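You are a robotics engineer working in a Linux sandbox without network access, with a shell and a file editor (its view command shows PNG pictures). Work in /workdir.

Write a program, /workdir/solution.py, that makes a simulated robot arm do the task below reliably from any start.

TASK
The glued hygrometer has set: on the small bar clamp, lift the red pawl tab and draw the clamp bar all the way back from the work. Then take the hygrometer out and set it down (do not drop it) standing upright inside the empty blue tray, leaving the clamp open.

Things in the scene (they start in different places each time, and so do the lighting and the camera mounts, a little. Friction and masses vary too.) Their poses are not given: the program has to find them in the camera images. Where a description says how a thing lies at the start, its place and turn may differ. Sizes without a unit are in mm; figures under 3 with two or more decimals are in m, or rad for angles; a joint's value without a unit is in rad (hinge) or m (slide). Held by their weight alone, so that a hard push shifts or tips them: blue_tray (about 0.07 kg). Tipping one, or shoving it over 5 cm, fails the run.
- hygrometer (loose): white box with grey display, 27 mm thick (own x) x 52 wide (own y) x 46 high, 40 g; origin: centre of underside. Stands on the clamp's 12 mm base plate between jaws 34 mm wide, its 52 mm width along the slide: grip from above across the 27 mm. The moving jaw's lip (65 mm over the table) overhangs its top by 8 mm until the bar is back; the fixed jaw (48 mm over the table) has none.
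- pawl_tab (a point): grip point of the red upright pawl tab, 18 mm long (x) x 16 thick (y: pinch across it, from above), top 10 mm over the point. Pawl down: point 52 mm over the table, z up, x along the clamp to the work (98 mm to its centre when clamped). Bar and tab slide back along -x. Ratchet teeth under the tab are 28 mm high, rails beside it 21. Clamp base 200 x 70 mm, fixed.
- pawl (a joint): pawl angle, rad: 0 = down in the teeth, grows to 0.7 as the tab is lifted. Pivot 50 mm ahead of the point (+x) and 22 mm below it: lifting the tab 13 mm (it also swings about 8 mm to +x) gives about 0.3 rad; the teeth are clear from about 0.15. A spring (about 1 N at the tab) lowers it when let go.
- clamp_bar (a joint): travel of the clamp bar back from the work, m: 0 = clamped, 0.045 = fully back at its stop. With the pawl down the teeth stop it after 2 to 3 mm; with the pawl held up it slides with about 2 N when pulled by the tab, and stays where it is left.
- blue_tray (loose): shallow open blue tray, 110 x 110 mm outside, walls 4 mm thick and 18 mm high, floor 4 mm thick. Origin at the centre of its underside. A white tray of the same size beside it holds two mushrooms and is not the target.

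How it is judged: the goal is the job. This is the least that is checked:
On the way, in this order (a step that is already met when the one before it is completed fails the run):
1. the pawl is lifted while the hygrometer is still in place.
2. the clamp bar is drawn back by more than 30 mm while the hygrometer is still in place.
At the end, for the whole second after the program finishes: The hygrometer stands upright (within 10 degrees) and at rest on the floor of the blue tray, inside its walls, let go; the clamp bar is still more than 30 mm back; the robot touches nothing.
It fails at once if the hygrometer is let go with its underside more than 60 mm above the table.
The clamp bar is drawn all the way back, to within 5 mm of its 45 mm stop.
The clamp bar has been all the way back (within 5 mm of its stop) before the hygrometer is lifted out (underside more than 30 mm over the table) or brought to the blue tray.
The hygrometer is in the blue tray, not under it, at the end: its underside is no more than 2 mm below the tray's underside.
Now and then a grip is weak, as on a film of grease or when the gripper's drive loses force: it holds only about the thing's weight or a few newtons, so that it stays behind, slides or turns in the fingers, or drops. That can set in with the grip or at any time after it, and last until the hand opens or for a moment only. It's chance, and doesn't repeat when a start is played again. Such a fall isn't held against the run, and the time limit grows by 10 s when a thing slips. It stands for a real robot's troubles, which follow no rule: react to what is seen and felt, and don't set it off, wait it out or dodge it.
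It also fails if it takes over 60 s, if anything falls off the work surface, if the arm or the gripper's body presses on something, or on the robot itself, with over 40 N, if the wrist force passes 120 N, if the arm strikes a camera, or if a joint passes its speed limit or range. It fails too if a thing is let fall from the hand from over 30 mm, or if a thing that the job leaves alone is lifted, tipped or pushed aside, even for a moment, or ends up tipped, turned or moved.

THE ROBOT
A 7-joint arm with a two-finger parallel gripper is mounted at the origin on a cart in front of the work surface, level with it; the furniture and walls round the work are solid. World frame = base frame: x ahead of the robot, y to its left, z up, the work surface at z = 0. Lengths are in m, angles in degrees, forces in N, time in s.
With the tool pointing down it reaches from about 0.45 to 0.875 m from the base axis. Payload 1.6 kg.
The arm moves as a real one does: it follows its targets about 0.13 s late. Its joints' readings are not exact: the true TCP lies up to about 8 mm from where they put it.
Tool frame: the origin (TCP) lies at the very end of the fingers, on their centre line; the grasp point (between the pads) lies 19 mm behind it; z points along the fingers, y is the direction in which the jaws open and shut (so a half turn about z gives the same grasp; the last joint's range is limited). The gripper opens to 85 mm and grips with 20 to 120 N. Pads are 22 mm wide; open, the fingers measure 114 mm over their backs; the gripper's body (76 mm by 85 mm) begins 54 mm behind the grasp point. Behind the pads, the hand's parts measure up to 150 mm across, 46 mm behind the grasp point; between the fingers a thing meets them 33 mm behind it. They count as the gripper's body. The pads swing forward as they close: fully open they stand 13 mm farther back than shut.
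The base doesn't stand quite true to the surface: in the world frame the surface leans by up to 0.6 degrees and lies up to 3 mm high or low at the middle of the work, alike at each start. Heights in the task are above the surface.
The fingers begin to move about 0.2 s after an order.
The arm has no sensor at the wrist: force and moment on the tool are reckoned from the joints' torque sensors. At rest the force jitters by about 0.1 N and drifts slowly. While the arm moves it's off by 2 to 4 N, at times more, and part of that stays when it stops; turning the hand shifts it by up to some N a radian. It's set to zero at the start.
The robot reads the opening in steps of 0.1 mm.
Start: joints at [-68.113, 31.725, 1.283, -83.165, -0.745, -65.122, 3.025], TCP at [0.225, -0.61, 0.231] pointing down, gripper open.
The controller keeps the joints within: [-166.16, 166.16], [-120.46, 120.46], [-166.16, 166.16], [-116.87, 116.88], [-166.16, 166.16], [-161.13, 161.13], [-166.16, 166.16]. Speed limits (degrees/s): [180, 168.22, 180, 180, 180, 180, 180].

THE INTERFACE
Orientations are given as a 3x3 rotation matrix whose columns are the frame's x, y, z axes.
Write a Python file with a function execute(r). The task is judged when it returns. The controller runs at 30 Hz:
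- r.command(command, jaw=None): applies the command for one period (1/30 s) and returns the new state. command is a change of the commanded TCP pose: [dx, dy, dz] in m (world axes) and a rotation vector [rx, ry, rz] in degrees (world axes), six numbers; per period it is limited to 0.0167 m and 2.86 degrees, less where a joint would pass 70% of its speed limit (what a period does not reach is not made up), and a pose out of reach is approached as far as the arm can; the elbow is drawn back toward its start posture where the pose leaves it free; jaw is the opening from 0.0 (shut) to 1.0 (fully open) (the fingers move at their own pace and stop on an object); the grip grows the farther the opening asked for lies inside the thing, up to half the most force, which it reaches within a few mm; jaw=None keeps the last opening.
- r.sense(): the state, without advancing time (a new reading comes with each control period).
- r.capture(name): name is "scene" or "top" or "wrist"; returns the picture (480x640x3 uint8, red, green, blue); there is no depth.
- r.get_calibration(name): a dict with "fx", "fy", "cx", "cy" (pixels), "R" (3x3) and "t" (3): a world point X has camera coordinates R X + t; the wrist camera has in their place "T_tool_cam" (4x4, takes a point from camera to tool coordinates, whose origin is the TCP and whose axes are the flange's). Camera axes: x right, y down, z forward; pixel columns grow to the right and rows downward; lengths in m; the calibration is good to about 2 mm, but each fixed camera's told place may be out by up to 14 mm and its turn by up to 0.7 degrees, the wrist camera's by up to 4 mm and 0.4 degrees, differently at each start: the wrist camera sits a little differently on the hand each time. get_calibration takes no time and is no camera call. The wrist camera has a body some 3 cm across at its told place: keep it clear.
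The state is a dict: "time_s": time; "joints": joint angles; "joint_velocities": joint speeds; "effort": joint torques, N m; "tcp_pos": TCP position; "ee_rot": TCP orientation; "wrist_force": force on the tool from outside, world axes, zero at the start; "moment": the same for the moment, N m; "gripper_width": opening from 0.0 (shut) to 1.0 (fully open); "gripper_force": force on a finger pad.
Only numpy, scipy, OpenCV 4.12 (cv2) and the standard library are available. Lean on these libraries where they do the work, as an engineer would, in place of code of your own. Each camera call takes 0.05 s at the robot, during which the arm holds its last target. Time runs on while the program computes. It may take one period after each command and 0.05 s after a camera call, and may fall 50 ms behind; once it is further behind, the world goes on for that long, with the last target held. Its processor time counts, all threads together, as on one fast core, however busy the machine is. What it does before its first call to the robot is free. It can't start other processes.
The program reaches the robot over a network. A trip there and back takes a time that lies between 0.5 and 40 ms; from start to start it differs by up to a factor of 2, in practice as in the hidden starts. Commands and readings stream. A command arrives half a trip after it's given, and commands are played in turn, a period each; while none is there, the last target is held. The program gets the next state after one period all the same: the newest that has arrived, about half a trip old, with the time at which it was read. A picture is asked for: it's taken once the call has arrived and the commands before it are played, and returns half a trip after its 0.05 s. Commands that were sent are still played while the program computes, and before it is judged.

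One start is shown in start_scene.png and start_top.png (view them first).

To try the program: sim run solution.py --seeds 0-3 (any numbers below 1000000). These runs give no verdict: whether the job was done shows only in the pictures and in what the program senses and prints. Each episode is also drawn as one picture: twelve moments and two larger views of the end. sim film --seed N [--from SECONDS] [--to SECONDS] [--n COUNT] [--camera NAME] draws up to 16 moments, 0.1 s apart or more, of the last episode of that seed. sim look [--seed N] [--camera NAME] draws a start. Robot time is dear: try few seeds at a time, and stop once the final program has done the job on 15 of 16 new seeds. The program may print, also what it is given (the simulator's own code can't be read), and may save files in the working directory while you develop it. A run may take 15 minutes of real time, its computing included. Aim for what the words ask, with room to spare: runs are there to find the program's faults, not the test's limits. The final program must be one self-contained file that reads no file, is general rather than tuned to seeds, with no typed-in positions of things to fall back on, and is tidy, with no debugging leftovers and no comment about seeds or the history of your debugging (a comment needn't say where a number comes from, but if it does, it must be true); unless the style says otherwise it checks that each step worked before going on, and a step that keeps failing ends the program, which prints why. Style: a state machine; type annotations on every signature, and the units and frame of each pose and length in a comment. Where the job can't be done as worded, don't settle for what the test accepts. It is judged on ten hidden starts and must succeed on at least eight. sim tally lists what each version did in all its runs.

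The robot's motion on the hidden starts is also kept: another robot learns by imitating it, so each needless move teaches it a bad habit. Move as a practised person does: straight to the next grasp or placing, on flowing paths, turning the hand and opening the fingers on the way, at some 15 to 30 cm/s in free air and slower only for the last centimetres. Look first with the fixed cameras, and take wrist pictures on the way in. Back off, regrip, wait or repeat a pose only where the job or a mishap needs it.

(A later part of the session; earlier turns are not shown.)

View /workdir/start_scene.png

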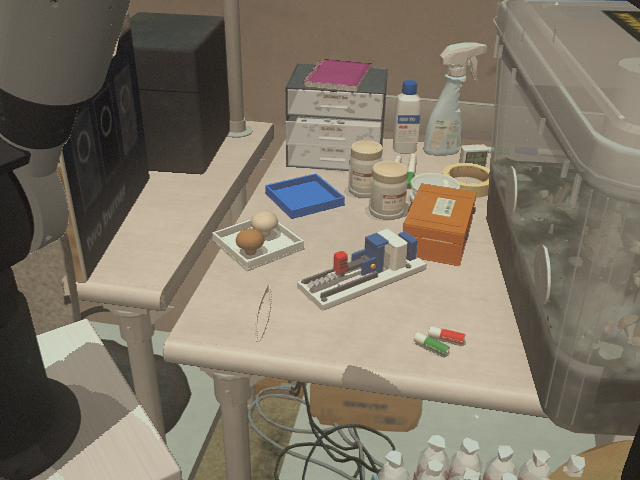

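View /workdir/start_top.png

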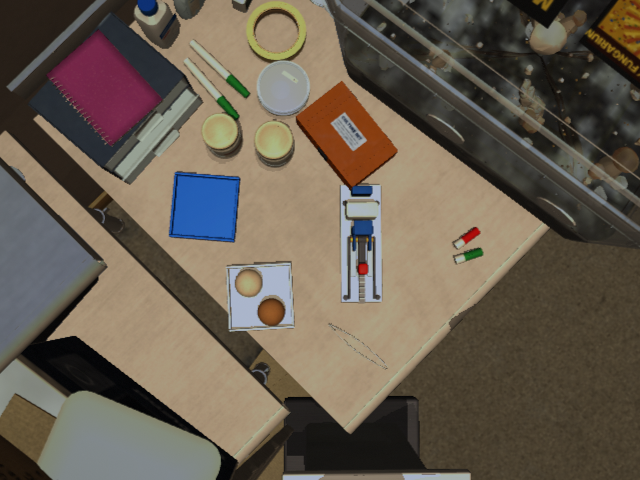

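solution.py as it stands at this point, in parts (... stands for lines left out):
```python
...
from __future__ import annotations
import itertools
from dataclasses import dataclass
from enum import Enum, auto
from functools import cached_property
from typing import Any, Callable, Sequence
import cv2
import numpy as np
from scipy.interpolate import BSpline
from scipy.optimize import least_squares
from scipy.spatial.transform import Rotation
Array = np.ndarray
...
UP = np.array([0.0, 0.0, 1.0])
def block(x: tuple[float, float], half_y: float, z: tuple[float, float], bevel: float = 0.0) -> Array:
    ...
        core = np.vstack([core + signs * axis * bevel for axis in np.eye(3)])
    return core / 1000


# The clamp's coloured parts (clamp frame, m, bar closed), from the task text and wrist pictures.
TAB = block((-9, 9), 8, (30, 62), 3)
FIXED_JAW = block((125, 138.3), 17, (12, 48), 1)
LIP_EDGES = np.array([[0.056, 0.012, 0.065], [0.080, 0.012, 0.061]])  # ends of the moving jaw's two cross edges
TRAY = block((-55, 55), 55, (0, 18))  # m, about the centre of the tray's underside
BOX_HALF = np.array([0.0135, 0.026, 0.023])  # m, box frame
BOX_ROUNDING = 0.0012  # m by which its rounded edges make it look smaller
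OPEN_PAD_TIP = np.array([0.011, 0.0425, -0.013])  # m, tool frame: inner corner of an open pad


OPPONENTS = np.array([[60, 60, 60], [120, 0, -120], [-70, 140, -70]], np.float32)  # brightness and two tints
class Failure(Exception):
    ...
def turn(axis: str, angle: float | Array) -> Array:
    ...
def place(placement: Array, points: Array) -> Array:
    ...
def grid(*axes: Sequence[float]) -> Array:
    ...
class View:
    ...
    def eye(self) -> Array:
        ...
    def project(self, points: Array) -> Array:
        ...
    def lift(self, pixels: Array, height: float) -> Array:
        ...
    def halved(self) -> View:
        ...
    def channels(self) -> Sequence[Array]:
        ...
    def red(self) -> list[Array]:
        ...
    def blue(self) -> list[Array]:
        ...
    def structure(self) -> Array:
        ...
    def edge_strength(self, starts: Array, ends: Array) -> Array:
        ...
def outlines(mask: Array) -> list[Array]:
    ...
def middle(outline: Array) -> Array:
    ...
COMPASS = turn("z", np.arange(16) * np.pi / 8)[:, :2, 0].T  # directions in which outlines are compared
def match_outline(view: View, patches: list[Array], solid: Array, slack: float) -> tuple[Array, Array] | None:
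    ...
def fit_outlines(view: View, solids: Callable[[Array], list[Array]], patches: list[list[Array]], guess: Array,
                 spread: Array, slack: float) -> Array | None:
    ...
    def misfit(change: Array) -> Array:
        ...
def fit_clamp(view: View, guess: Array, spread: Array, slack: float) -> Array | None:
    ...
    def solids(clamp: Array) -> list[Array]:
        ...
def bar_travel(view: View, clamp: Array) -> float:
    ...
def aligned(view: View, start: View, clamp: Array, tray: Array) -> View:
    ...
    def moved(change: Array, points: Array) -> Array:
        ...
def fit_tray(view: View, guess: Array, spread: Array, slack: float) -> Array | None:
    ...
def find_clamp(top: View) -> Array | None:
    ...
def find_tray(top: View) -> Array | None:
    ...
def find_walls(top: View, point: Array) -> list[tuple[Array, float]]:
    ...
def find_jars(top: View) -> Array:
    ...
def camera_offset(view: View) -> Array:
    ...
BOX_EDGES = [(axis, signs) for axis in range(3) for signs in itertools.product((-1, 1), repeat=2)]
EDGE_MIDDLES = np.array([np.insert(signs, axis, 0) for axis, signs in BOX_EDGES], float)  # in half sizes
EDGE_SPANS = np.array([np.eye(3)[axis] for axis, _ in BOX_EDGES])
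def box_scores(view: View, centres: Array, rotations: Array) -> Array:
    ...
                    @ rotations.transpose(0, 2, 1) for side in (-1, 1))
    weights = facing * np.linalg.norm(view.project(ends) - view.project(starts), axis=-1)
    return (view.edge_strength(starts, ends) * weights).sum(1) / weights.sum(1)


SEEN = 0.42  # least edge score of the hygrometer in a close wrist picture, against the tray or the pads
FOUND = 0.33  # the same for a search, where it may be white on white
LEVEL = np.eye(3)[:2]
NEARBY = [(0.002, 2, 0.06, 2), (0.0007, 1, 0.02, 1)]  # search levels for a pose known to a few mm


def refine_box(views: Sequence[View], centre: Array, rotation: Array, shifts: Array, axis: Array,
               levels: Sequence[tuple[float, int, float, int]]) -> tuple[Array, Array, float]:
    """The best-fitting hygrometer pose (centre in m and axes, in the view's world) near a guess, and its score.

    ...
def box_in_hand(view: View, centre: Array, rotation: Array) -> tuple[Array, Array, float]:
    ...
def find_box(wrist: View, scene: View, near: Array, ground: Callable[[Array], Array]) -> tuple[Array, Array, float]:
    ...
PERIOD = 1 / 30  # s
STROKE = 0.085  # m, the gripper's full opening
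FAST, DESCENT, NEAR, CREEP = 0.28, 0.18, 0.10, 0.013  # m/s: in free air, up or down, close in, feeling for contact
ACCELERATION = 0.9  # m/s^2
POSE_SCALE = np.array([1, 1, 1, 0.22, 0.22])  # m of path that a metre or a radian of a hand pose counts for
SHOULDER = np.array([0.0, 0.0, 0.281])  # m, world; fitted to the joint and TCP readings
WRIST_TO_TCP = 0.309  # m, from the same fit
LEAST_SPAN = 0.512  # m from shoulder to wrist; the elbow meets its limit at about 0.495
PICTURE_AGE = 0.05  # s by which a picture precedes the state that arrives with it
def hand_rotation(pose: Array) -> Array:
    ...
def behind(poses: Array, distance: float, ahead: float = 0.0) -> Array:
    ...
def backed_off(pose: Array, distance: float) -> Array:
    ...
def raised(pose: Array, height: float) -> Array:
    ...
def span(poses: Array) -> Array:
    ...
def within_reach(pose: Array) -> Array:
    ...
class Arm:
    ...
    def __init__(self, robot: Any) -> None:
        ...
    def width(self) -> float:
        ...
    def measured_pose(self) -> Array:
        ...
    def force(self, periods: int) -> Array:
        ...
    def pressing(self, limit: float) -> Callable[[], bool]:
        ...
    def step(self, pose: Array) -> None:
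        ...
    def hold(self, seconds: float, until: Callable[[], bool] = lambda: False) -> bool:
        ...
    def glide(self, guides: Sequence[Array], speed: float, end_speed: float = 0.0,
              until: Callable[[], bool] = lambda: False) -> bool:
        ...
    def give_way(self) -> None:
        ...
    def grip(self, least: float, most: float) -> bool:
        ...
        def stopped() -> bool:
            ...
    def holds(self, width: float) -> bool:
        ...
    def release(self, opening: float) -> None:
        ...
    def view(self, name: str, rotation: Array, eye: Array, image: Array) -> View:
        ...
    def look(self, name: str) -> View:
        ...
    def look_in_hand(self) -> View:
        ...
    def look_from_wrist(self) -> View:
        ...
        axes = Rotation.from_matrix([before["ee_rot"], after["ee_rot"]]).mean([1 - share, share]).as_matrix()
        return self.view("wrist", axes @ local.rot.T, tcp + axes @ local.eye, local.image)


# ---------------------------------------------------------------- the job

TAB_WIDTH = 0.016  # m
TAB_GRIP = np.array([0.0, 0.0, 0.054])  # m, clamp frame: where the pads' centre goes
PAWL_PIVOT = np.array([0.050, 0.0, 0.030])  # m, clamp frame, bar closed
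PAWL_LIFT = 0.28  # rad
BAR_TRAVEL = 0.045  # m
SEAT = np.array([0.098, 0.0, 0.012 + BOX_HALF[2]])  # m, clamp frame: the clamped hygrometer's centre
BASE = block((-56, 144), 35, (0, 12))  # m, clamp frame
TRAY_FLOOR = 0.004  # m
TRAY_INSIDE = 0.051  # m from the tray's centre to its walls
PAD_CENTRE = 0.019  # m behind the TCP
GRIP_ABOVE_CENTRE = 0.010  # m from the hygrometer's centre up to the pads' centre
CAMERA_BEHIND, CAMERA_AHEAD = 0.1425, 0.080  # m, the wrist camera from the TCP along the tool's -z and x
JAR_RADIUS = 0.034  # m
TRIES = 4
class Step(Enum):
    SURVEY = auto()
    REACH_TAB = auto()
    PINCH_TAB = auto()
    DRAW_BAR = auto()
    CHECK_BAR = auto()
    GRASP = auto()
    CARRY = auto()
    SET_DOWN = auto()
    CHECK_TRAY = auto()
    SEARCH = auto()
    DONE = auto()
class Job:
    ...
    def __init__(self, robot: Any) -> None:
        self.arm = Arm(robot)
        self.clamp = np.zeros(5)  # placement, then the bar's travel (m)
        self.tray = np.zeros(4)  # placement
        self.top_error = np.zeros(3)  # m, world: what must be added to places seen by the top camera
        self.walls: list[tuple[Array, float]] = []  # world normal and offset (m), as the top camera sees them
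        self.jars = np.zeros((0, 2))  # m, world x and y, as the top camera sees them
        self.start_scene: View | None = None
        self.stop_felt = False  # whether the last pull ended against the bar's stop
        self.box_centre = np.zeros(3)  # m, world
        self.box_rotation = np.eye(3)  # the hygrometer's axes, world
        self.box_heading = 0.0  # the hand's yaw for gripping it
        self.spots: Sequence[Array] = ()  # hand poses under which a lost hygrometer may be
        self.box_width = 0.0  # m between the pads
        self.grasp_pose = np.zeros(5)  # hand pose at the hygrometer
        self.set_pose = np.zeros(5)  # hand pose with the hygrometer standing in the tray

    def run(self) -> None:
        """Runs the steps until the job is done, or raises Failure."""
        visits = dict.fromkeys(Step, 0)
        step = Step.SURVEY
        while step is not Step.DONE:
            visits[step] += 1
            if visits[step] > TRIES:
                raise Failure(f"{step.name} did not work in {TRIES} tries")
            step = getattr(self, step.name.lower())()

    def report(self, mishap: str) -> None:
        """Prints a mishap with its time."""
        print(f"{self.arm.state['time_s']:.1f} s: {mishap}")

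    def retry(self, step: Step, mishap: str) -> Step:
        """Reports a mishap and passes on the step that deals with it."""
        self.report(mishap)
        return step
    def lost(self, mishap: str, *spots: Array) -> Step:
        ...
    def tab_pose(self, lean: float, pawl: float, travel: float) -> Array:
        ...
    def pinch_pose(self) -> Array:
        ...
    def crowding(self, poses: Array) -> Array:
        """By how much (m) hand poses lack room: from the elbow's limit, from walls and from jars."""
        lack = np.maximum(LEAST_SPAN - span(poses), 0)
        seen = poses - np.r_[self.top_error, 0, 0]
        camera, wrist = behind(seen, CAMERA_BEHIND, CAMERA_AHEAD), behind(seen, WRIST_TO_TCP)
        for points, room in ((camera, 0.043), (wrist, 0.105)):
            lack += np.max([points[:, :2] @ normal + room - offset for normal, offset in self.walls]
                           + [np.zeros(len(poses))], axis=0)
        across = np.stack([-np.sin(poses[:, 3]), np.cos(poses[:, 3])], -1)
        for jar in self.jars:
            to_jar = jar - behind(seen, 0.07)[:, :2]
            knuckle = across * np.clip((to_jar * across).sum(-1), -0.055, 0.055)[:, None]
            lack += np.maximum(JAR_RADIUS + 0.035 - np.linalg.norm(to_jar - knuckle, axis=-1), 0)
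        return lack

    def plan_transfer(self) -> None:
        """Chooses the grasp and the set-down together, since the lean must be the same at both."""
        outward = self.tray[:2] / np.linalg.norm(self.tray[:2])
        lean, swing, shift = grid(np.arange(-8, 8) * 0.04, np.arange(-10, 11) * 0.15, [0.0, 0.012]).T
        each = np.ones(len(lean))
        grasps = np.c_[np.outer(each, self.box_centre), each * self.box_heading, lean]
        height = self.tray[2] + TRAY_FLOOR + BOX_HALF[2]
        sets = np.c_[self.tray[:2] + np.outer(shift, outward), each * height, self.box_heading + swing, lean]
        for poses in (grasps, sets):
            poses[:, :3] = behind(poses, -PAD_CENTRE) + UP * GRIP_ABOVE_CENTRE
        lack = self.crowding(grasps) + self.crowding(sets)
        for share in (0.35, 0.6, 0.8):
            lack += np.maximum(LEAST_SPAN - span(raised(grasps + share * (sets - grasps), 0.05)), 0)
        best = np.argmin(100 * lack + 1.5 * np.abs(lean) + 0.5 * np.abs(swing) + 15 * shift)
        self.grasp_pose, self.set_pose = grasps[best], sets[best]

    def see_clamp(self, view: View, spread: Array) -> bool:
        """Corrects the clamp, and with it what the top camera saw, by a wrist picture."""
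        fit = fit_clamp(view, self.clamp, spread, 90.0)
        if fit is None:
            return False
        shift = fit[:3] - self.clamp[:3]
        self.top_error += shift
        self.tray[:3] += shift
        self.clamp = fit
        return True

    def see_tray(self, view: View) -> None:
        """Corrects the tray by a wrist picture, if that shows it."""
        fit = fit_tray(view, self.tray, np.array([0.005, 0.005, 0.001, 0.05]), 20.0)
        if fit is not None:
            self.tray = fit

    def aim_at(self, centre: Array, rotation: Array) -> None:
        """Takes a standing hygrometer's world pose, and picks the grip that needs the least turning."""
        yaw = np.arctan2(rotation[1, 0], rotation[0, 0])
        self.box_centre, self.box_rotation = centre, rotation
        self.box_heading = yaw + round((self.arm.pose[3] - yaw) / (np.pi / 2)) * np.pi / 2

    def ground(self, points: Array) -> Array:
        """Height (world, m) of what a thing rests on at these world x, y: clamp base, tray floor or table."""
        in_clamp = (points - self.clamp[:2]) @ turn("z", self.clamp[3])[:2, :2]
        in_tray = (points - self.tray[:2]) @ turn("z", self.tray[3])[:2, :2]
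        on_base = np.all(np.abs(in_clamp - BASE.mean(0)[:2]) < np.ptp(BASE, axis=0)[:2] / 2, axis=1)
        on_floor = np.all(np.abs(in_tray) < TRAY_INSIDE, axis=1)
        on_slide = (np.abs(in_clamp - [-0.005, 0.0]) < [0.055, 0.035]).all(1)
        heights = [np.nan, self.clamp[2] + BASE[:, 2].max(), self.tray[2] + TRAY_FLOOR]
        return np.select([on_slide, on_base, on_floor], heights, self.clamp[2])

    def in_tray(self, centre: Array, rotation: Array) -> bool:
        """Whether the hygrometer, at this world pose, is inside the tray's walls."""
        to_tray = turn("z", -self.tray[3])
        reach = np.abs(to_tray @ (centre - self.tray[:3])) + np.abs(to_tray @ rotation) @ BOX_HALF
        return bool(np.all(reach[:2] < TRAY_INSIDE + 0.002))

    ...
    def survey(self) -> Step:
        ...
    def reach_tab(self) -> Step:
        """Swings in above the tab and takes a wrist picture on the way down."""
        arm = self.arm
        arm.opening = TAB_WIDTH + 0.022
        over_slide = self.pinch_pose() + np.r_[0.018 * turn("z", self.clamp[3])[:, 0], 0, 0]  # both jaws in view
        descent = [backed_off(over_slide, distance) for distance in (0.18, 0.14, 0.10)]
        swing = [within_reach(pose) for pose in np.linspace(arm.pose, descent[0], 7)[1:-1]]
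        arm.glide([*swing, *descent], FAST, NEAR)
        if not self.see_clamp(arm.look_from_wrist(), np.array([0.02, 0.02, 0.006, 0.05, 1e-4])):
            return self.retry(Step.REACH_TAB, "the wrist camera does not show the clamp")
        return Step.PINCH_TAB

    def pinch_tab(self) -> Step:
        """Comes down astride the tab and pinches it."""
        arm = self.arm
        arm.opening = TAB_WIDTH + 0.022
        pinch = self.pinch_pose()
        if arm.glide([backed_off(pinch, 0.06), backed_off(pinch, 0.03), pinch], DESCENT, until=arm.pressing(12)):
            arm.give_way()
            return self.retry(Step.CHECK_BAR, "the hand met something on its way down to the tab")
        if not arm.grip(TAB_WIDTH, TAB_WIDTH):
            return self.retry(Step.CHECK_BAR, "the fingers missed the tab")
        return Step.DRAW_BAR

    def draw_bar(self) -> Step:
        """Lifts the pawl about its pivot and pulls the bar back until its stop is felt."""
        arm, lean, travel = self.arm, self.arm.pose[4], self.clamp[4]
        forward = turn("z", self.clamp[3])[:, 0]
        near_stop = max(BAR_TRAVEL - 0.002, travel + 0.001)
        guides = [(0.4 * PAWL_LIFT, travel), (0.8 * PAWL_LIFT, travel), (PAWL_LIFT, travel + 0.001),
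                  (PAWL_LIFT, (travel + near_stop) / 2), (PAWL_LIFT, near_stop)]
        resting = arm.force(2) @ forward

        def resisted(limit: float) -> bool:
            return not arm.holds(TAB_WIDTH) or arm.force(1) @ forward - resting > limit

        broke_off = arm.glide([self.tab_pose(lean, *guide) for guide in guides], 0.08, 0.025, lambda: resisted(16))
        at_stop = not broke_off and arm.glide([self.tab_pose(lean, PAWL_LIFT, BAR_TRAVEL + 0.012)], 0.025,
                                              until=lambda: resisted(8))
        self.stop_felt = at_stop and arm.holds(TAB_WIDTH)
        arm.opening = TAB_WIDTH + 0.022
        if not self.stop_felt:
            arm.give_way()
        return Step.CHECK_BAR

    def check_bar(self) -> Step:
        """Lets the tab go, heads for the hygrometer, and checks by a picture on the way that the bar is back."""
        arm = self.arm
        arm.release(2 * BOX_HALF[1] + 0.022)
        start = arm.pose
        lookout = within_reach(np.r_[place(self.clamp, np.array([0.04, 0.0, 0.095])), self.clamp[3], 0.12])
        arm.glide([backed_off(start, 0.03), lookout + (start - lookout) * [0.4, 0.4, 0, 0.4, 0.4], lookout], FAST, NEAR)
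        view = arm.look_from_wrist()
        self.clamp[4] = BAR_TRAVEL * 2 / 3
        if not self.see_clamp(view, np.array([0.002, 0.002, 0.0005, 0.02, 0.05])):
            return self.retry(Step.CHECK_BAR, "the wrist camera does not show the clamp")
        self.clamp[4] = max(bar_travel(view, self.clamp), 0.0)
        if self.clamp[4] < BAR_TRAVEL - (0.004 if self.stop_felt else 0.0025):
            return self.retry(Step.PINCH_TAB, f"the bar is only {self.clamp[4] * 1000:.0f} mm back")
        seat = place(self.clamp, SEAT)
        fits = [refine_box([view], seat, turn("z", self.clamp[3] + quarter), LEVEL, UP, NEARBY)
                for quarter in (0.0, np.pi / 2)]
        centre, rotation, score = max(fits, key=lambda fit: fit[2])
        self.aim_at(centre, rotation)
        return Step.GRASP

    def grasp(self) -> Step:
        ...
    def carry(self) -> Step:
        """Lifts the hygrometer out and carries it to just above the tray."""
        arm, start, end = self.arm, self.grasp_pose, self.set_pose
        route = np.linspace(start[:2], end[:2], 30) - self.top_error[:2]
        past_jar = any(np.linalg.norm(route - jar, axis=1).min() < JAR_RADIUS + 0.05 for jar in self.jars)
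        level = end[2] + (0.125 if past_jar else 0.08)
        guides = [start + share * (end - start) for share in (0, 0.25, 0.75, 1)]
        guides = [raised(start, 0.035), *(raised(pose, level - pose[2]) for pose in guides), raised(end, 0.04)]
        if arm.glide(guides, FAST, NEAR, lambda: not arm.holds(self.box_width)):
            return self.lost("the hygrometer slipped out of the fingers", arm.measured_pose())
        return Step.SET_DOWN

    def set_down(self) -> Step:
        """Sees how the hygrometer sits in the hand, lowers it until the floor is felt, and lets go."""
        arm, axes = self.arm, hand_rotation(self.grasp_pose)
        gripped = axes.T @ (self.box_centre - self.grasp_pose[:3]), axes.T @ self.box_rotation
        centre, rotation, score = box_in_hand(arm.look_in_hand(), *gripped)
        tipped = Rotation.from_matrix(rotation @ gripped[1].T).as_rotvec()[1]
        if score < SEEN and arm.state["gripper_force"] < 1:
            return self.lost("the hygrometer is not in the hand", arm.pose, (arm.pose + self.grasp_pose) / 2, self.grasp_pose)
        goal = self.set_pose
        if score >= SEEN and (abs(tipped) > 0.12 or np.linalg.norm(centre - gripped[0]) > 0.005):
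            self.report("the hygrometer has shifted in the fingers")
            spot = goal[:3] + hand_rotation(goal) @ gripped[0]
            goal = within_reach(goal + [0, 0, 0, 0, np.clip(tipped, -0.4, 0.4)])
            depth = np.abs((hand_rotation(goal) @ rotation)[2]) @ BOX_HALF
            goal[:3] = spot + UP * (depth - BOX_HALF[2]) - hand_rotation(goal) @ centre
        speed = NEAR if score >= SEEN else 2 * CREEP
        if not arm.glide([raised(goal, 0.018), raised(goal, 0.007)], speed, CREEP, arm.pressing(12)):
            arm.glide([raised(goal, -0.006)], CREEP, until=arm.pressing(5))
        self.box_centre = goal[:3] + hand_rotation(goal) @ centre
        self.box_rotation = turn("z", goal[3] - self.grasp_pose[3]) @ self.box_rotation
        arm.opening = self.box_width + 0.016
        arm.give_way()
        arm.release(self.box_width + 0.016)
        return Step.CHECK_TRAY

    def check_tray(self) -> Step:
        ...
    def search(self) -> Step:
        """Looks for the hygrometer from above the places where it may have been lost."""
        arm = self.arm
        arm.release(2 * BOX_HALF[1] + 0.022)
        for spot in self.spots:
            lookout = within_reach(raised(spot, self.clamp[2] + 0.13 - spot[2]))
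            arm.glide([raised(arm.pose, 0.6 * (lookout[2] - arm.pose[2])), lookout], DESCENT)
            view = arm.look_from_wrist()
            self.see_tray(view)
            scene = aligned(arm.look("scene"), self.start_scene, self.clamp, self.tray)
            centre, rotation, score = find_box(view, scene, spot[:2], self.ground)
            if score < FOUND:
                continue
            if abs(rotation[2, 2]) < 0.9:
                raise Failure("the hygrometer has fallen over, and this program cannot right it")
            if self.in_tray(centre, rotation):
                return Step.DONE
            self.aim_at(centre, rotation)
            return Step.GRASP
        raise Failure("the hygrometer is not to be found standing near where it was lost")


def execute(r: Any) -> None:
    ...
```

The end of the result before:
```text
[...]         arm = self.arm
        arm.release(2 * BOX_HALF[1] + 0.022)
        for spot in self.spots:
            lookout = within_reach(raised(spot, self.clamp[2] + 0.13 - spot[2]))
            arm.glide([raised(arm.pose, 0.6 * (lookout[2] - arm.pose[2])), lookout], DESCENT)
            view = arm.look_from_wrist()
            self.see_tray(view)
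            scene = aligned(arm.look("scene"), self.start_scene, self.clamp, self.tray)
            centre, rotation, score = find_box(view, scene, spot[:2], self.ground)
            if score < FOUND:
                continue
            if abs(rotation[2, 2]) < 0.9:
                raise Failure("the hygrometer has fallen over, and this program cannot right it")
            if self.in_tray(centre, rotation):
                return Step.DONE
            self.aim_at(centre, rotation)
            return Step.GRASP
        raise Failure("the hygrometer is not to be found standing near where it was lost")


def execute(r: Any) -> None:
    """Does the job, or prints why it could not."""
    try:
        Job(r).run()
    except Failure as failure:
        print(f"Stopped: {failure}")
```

```bash
cd /workdir; python3 - <<'E'
s=open('solution.py').read()
def rep(a,b,n=1):
    global s
    assert s.count(a)==n,(a,s.count(a))
    s=s.replace(a,b)
def between(a,b,new):
    global s
    i=s.index(a);j=s.index(b,i);s=s[:i]+new+s[j:]
between("        resting = arm.force(2) @ forward","        self.stop_felt = at_stop",'''
        def resisted(limit: float) -> Callable[[], bool]:
            """A test of whether the tab is lost, or the pull has grown by more than limit (N) since now."""
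            before = arm.force(4) @ forward
            return lambda: not arm.holds(TAB_WIDTH) or arm.force(1) @ forward - before > limit

        broke_off = arm.glide([self.tab_pose(lean, *guide) for guide in guides], PULL, 2 * CREEP, resisted(16))
        past_stop = self.tab_pose(lean, PAWL_LIFT, BAR_TRAVEL + 0.012)
        at_stop = not broke_off and arm.glide([past_stop], 2 * CREEP, until=resisted(5))
''')
rep("TAB_WIDTH + 0.022","TAB_OPENING",3)
rep("arm.release(2 * BOX_HALF[1] + 0.022)","arm.release(BOX_OPENING)",2)
rep("TAB_GRIP =","TAB_OPENING, BOX_OPENING = 0.038, 0.074  # m between the pads on the way down to each\nTAB_GRIP =")
rep("BAR_TRAVEL = 0.045  # m\n","BAR_TRAVEL = 0.045  # m\nPULL = 0.08  # m/s, drawing the bar\n")
rep("TRIES = 4\n","TRIES = 4  # times a step may be entered\n")
rep("BAR_TRAVEL * 2 / 3\n","BAR_TRAVEL * 2 / 3  # a guess from which the tab is found anywhere on its travel\n")
rep("centre, rotation, score = max(fits, key=lambda fit: fit[2])\n        self.aim_at","centre, rotation, _ = max(fits, key=lambda fit: fit[2])\n        self.aim_at")
rep('''            return self.lost("the hygrometer is not in the hand", arm.pose, (arm.pose + self.grasp_pose) / 2, self.grasp_pose)''','''            return self.lost("the hygrometer is not in the hand", *np.linspace(arm.pose, self.grasp_pose, 3))''')
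rep('''clamp base, tray floor or table."""''','''clamp base, tray floor or table.

        It is NaN over the clamp's slide, where nothing can rest level.
        """''')
rep("        self.start_scene: View | None = None\n","        self.start_scene: View | None = None  # the scene camera's first picture, for aligning it in a search\n")
rep("# the hand's yaw for gripping it","# rad, world: the hand's yaw for gripping it")
rep('''        """Runs the steps until the job is done, or raises Failure."""''','''        """Runs the steps until the job is done, or raises Failure."""''')
rep('''            step = getattr(self, step.name.lower())()
''','''            step = getattr(self, step.name.lower())()
        self.report(f"done; the bar is {self.clamp[4] * 1000:.0f} mm back and the hygrometer stands in the tray")
''')
rep('''    def report(self, mishap: str) -> None:
        """Prints a mishap with its time."""
        print(f"{self.arm.state['time_s']:.1f} s: {mishap}")''','''    def report(self, event: str) -> None:
        """Prints an event with its time."""
        print(f"{self.arm.state['time_s']:.1f} s: {event}")''')
rep('''        for points, room in ((camera, 0.043), (wrist, 0.105)):''','''        for points, room in ((camera, 0.043), (wrist, 0.105)):  # m from a wall's foot, allowing for its rim''')
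rep('''        lean, swing, shift = grid(''','''        # Candidates: the lean, the yaw's change on the way (rad), and the shift from the tray's centre (m).
        lean, swing, shift = grid(''')
rep('''        level = end[2] + (0.125 if past_jar else 0.08)''','''        level = end[2] + (0.125 if past_jar else 0.08)  # m, world: clears a jar, or else the clamp and mushrooms''')
rep('''        arm, axes = self.arm, hand_rotation(self.grasp_pose)
''','''        arm, axes = self.arm, hand_rotation(self.grasp_pose)
        # The hygrometer's centre (m) and axes in the tool frame, as gripped and as now seen.
''')
rep('''        near_stop = max(BAR_TRAVEL - 0.002, travel + 0.001)
''','''        near_stop = max(BAR_TRAVEL - 0.002, travel + 0.001)
        # Pawl angle (rad) and bar travel (m) along the pull.
''')
rep("        lookout = within_reach(np.r_[place(self.clamp, np.array([0.04, 0.0, 0.095])), self.clamp[3], 0.12])\n","        tcp = np.array([0.04, 0.0, 0.095])  # m, clamp frame: the tab and the fixed jaw are both in view from here\n        lookout = within_reach(np.r_[place(self.clamp, tcp), self.clamp[3], 0.12])\n")
rep('''        """Corrects the clamp, and with it what the top camera saw, by a wrist picture."""''','''        """Corrects the clamp, and with it what the top camera saw, by a wrist picture.

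        spread says how far off each of the clamp's five numbers may be (m, rad).
        """''')
rep('''def aim_at(self, centre: Array, rotation: Array) -> None:
        """Takes a standing hygrometer's world pose,''','''def aim_at(self, centre: Array, rotation: Array) -> None:
        """Takes a standing hygrometer's world pose (m),''')
rep("at this world pose, is inside","at this world pose (m), is inside")
rep("LIP_EDGES = np.array([[0.056, 0.012, 0.065], [0.080, 0.012, 0.061]])  # ends of the moving jaw's two cross edges","LIP_EDGES = np.array([[0.056, 0.012, 0.065], [0.080, 0.012, 0.061]])  # left ends of the moving jaw's cross edges")
rep("LEVEL = np.eye(3)[:2]\n","LEVEL = np.eye(3)[:2]  # the world's two level directions\n")
open('solution.py','w').write(s)
E
awk 'length>120{print FILENAME": "FNR}' solution.py; python3 -c "import solution"; sim run solution.py --seeds 300-307
```

```text
seed 300: ran (13.11 s)
  peaks (forces smoothed over 0.04 s; joint_speed as a share of its limit): {'wrist_N': 32.37, 'joint_speed': 0.18}
  printed:
    11.7 s: done; the bar is 45 mm back and the hygrometer stands in the tray
seed 301: ran (13.2 s, 0.05 s of it while the program computed)
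  peaks (forces smoothed over 0.04 s; joint_speed as a share of its limit): {'wrist_N': 26.72, 'joint_speed': 0.2}
  printed:
    11.8 s: done; the bar is 46 mm back and the hygrometer stands in the tray
seed 302: ran (13.07 s)
  peaks (forces smoothed over 0.04 s; joint_speed as a share of its limit): {'wrist_N': 17.12, 'joint_speed': 0.17}
  printed:
    11.7 s: done; the bar is 44 mm back and the hygrometer stands in the tray
seed 303: ran (13.35 s)
  peaks (forces smoothed over 0.04 s; joint_speed as a share of its limit): {'wrist_N': 20.37, 'joint_speed': 0.16}
  printed:
    12.0 s: done; the bar is 46 mm back and the hygrometer stands in the tray
seed 304: ran (13.15 s)
  peaks (forces smoothed over 0.04 s; joint_speed as a share of its limit): {'wrist_N': 14.59, 'joint_speed': 0.16}
  printed:
    11.8 s: done; the bar is 44 mm back and the hygrometer stands in the tray
seed 305: ran (13.14 s)
  peaks (forces smoothed over 0.04 s; joint_speed as a share of its limit): {'wrist_N': 27.39, 'joint_speed': 0.17}
  printed:
    11.8 s: done; the bar is 45 mm back and the hygrometer stands in the tray
seed 306: ran (13.24 s)
  peaks (forces smoothed over 0.04 s; joint_speed as a share of its limit): {'wrist_N': 22.52, 'joint_speed': 0.23}
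  printed:
    11.9 s: done; the bar is 45 mm back and the hygrometer stands in the tray
seed 307: ran (12.91 s)
  peaks (forces smoothed over 0.04 s; joint_speed as a share of its limit): {'wrist_N': 15.44, 'joint_speed': 0.16}
  printed:
    11.6 s: done; the bar is 44 mm back and the hygrometer stands in the tray
seed 300 drawn, picture: /workdir/pics/film_34_300.png
seed 301 drawn, picture: /workdir/pics/film_34_301.png
seed 302 drawn, picture: /workdir/pics/film_34_302.png
seed 303 drawn, picture: /workdir/pics/film_34_303.png
seed 304 drawn, picture: /workdir/pics/film_34_304.png
seed 305 drawn, picture: /workdir/pics/film_34_305.png
seed 306 drawn, picture: /workdir/pics/film_34_306.png
seed 307 drawn, picture: /workdir/pics/film_34_307.png
8 run
```

```bash
cd /workdir; sim run solution.py --seeds 308-315 | grep -v drawn; python3 - <<'E'
import cv2,glob,numpy as np
for n,rg in(('a',range(300,308)),('b',range(308,316))):
    t=[cv2.resize(cv2.imread(sorted(glob.glob(f'pics/film_*_{s}.png'))[-1])[675:],None,fx=.8,fy=.8,interpolation=cv2.INTER_AREA) for s in rg]
    cv2.imwrite(f'pics/end_{n}.png',np.vstack([np.hstack(t[i:i+2]) for i in range(0,8,2)]))
E
```

View /workdir/pics/end_a.png

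View /workdir/pics/end_b.png

```text
seed 308: ran (13.04 s)
  peaks (forces smoothed over 0.04 s; joint_speed as a share of its limit): {'wrist_N': 27.21, 'joint_speed': 0.17}
  printed:
    11.7 s: done; the bar is 45 mm back and the hygrometer stands in the tray
seed 309: ran (13.12 s)
  peaks (forces smoothed over 0.04 s; joint_speed as a share of its limit): {'wrist_N': 29.81, 'joint_speed': 0.18}
  printed:
    11.8 s: done; the bar is 46 mm back and the hygrometer stands in the tray
seed 310: ran (13.15 s)
  peaks (forces smoothed over 0.04 s; joint_speed as a share of its limit): {'wrist_N': 18.18, 'joint_speed': 0.16}
  printed:
    11.8 s: done; the bar is 46 mm back and the hygrometer stands in the tray
seed 311: ran (13.31 s)
  peaks (forces smoothed over 0.04 s; joint_speed as a share of its limit): {'wrist_N': 18.09, 'joint_speed': 0.17}
  printed:
    11.9 s: done; the bar is 44 mm back and the hygrometer stands in the tray
seed 312: ran (13.42 s)
  peaks (forces smoothed over 0.04 s; joint_speed as a share of its limit): {'wrist_N': 18.85, 'joint_speed': 0.18}
  printed:
    12.1 s: done; the bar is 46 mm back and the hygrometer stands in the tray
seed 313: ran (13.68 s)
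  peaks (forces smoothed over 0.04 s; joint_speed as a share of its limit): {'wrist_N': 24.62, 'joint_speed': 0.17}
  printed:
    12.3 s: done; the bar is 44 mm back and the hygrometer stands in the tray
seed 314: ran (13.15 s)
  peaks (forces smoothed over 0.04 s; joint_speed as a share of its limit): {'wrist_N': 27.17, 'joint_speed': 0.17}
  printed:
    11.8 s: done; the bar is 45 mm back and the hygrometer stands in the tray
seed 315: ran (15.09 s, 1.02 s of it while the program computed)
  peaks (forces smoothed over 0.04 s; joint_speed as a share of its limit): {'wrist_N': 14.64, 'joint_speed': 0.17}
  printed:
    10.0 s: the hygrometer has shifted in the fingers
    12.2 s: the hygrometer is not seen standing where it was put
    12.7 s: done; the bar is 56 mm back and the hygrometer stands in the tray
8 run
```

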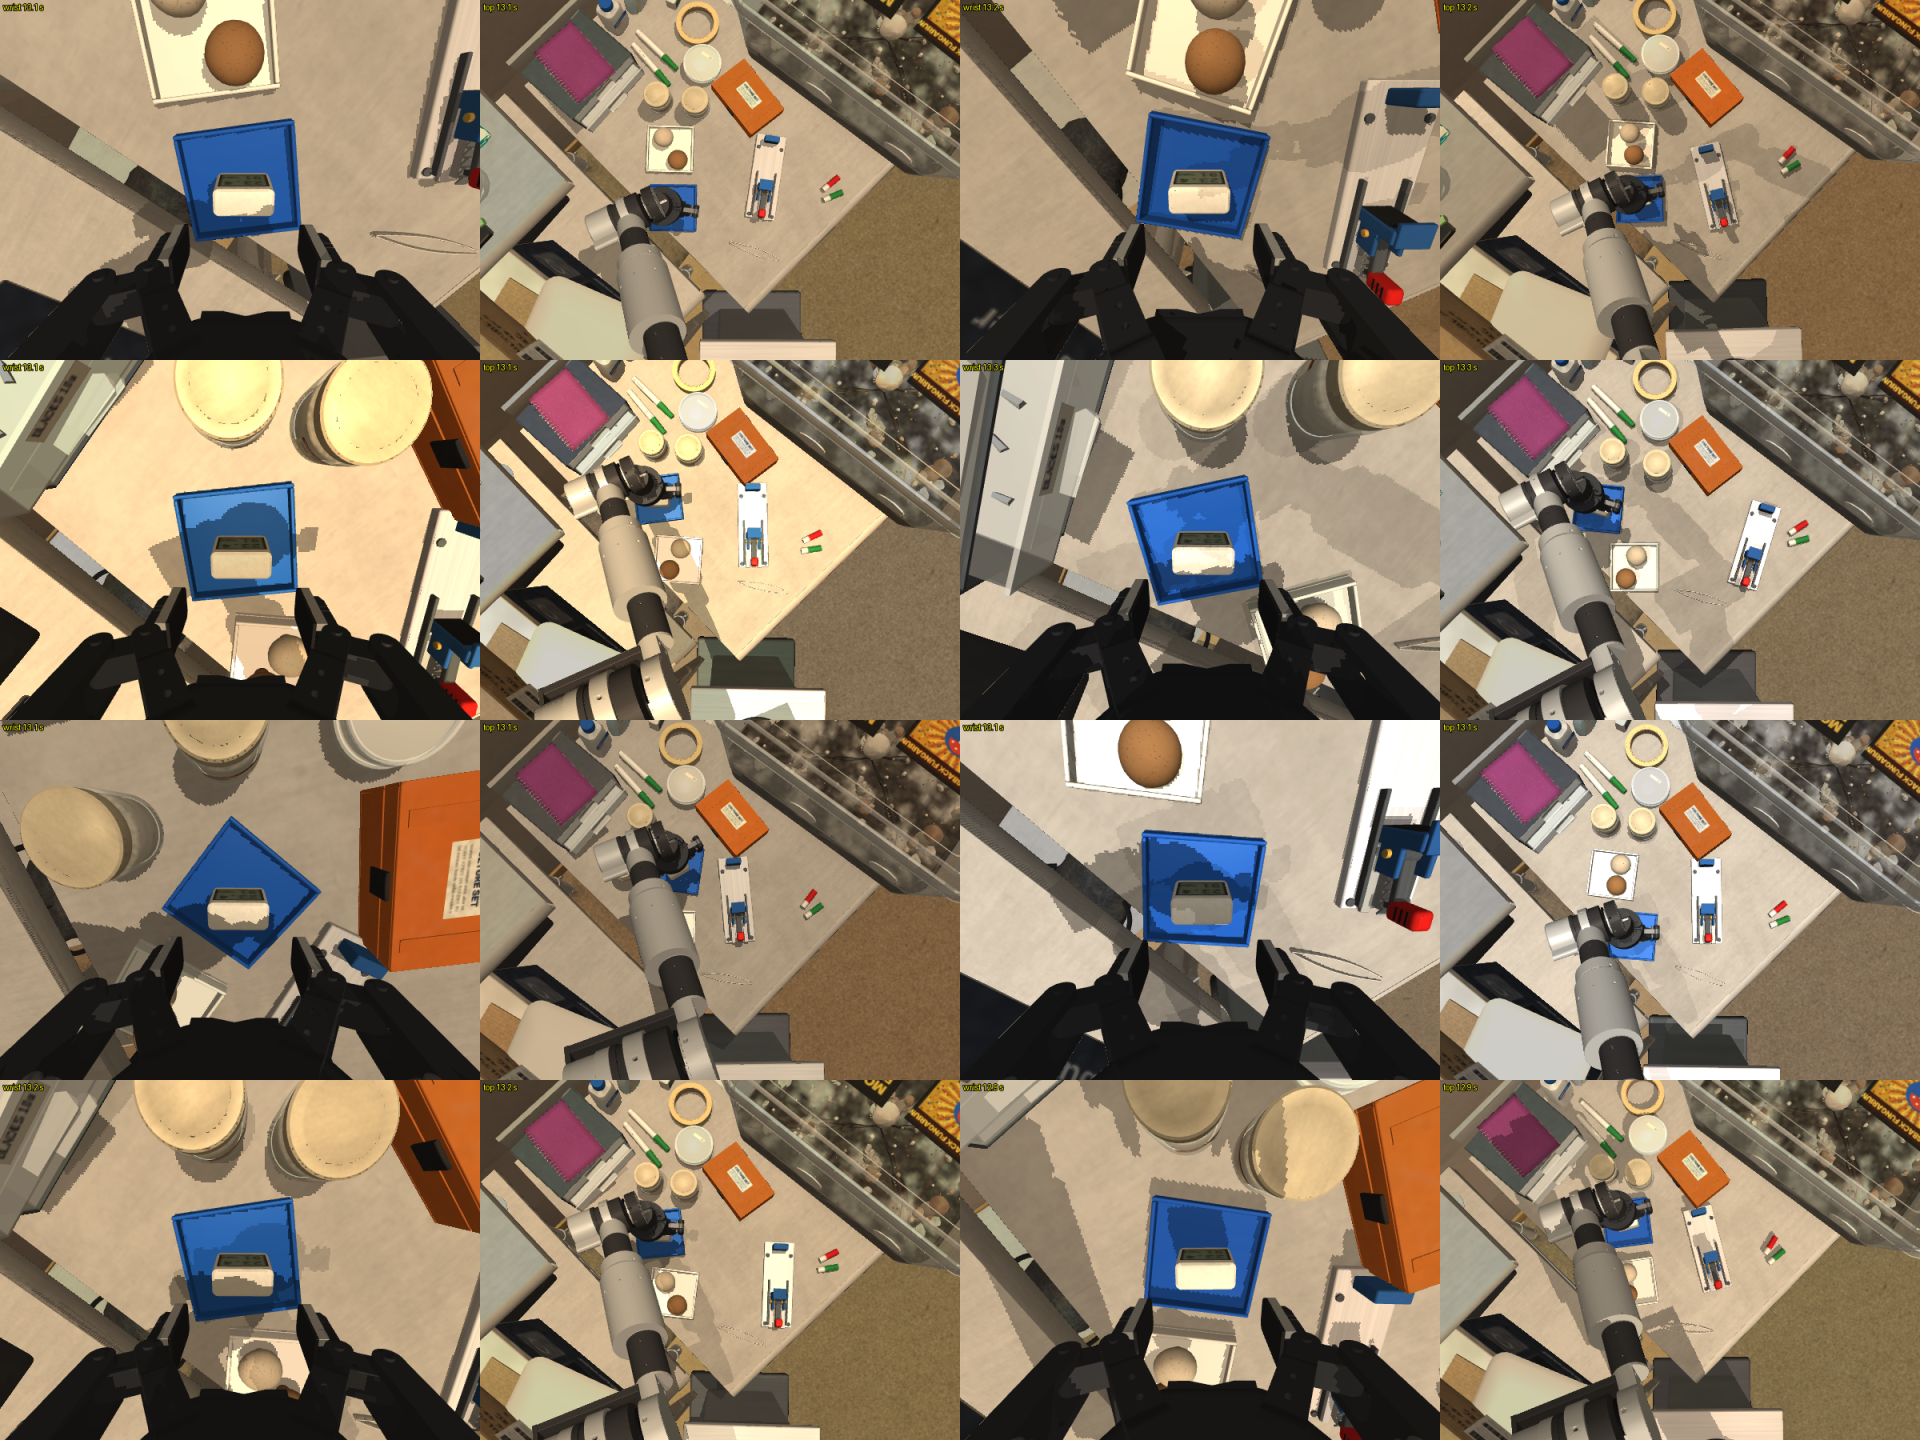

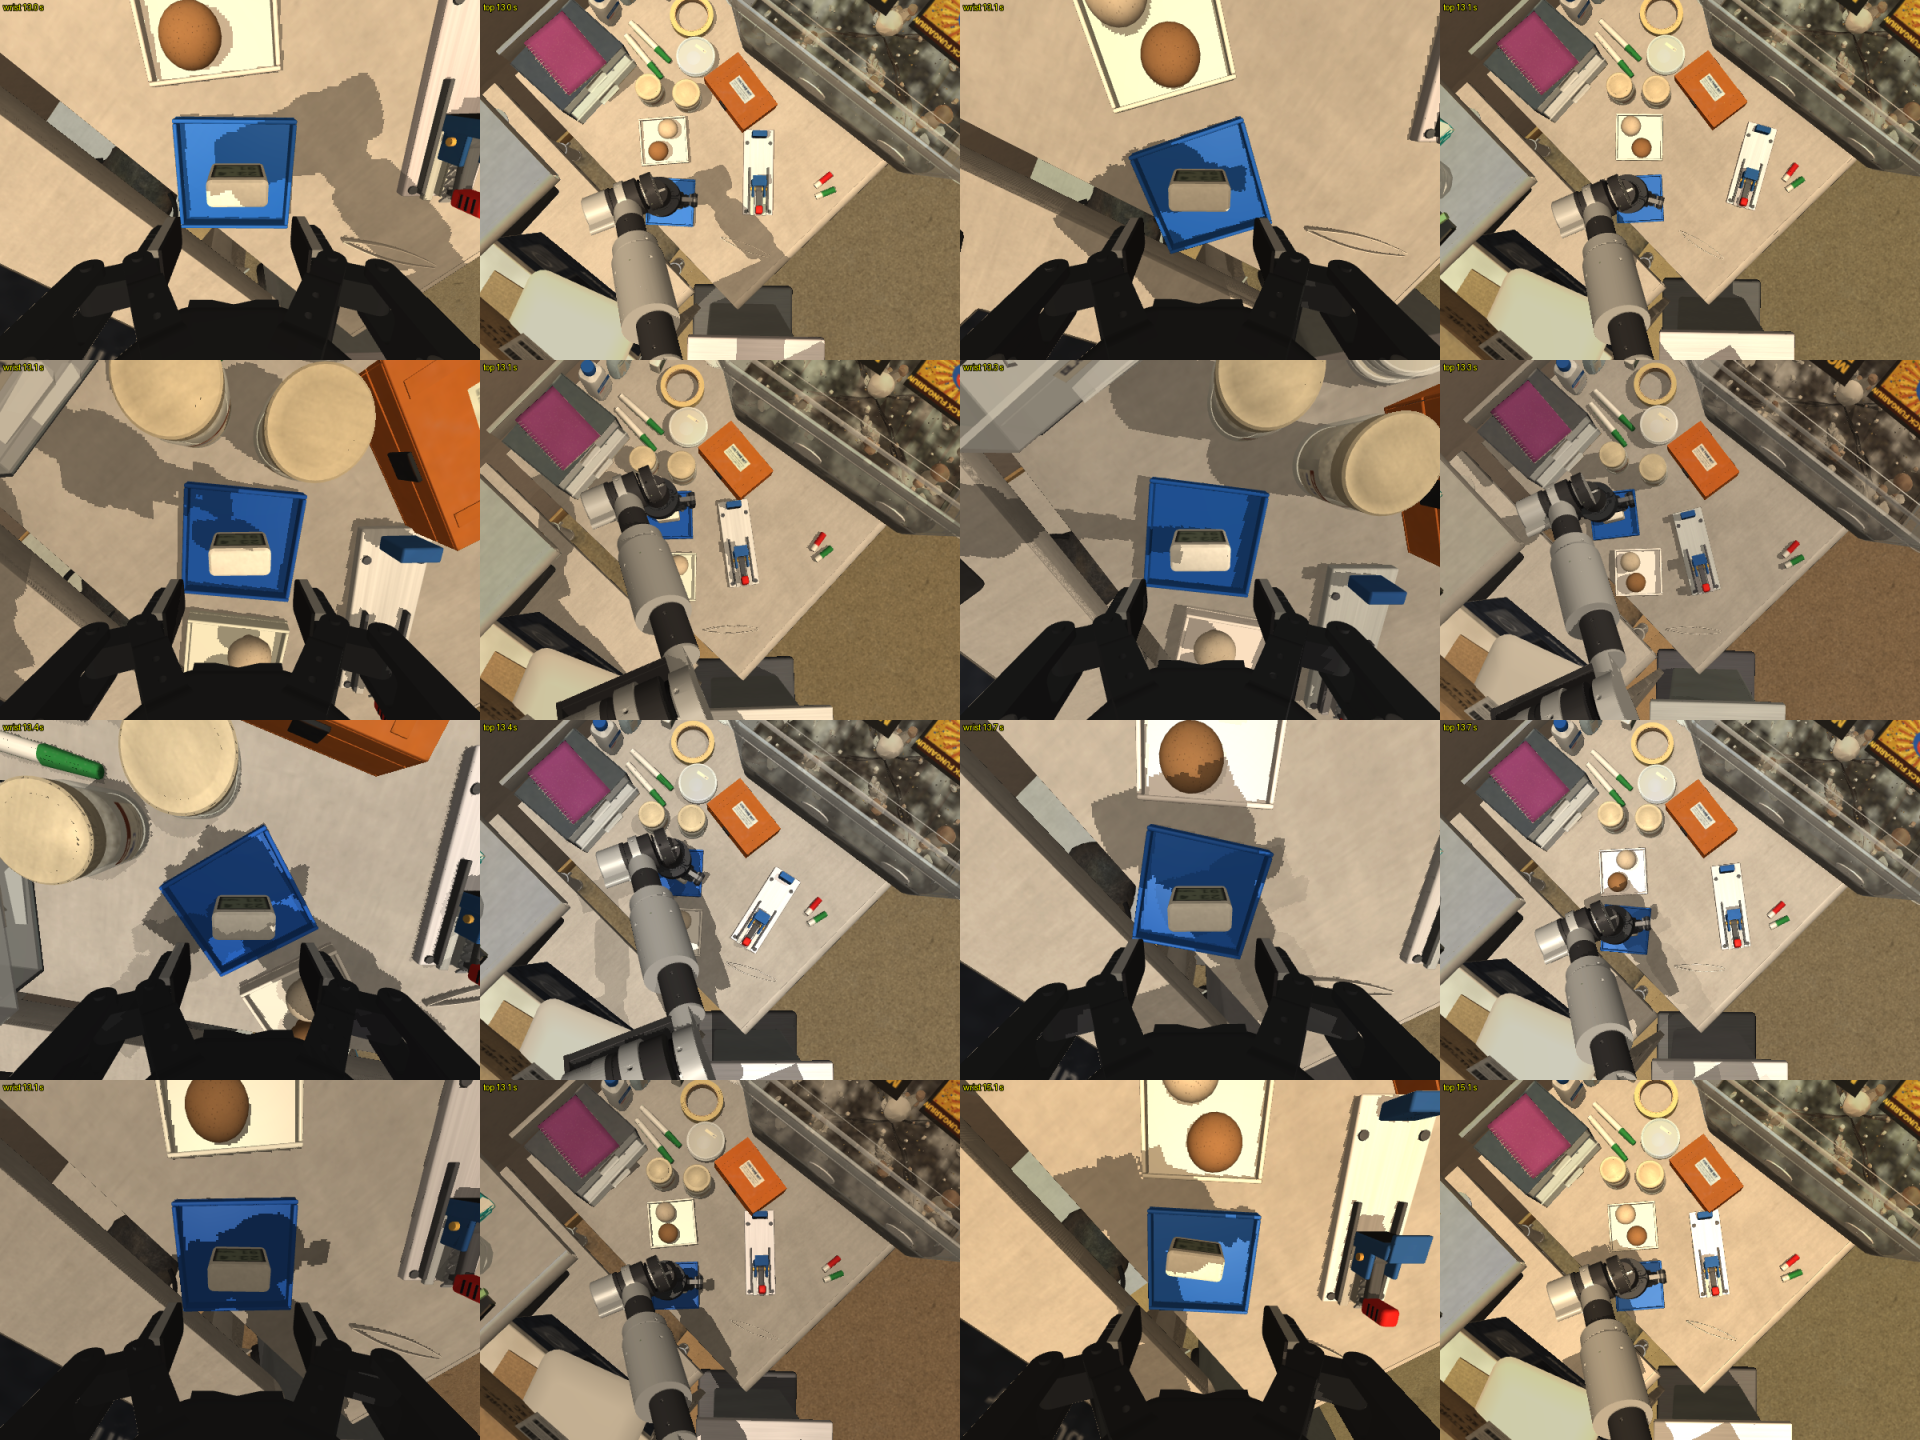

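```bash
cd /workdir; cat solution.py wrap_part.py > dev.py; sim run dev.py --seeds 315; sed -i "1s/.*/exec(open('solution.py').read())/" ev.py; cat > t12.py <<'E'
exec(open('ev.py').read())
d=load(17);t=[]
print(d['off']*1e3,[(p['step'],(p['clamp']*1e3).round(1)) for p in d['pics'][3:]])
for st,nx in(('reach_tab','check_bar'),('check_bar','set_down')):
    v,p=getview(d,st);f=getview(d,nx)[1]['clamp'].copy();f[4]*=st!='reach_tab'
    I=cv2.resize(v.image,None,fx=2,fy=2,interpolation=cv2.INTER_CUBIC)
    for P in(TAB-[f[4],0,0],FIXED_JAW): cv2.polylines(I,[cv2.convexHull((v.project(place(f,P))*2+1).astype('i4'))],True,(0,255,0))
    for o in v.red+v.blue: cv2.polylines(I,[(o*2+1).astype('i4')],True,(255,255,0))
    t.append(I[:,200:1100])
save(t,2)
E
python3 t12.py
```

View /workdir/pics/m.png

```text
seed 315: ran (14.77 s, 0.71 s of it while the program computed)
  peaks (forces smoothed over 0.04 s; joint_speed as a share of its limit): {'wrist_N': 14.64, 'joint_speed': 0.17}
  printed:
    10.0 s: the hygrometer has shifted in the fingers
    12.2 s: the hygrometer is not seen standing where it was put
    12.7 s: done; the bar is 56 mm back and the hygrometer stands in the tray
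    run 17 [('survey', 0.0), ('reach_tab', 0.0), ('pinch_tab', 3.37), ('draw_bar', 4.6), ('check_bar', 6.43), ('grasp', 7.37), ('carry', 8.62), ('set_down', 9.96), ('check_tray', 11.49), ('search', 12.16)] maxj4 115.0 lean [8. 2.] [8. 2.]
seed 315 drawn, picture: /workdir/pics/film_43_315.png
1 run
[ 3.  -0.5  1.5] [('reach_tab', array([483.7,  22.5,   0. , 141.5,   0. ])), ('check_bar', array([495.1,  25.6,  -6.1, 143. ,   0. ])), ('set_down', array([497.7,  25.5, -12.2, 144. ,  55.8])), ('check_tray', array([497.7,  25.5, -12.2, 144. ,  55.8])), ('search', array([497.7,  25.5, -12.2, 144. ,  55.8])), ('search', array([497.7,  25.5, -12.2, 144. ,  55.8]))]
```

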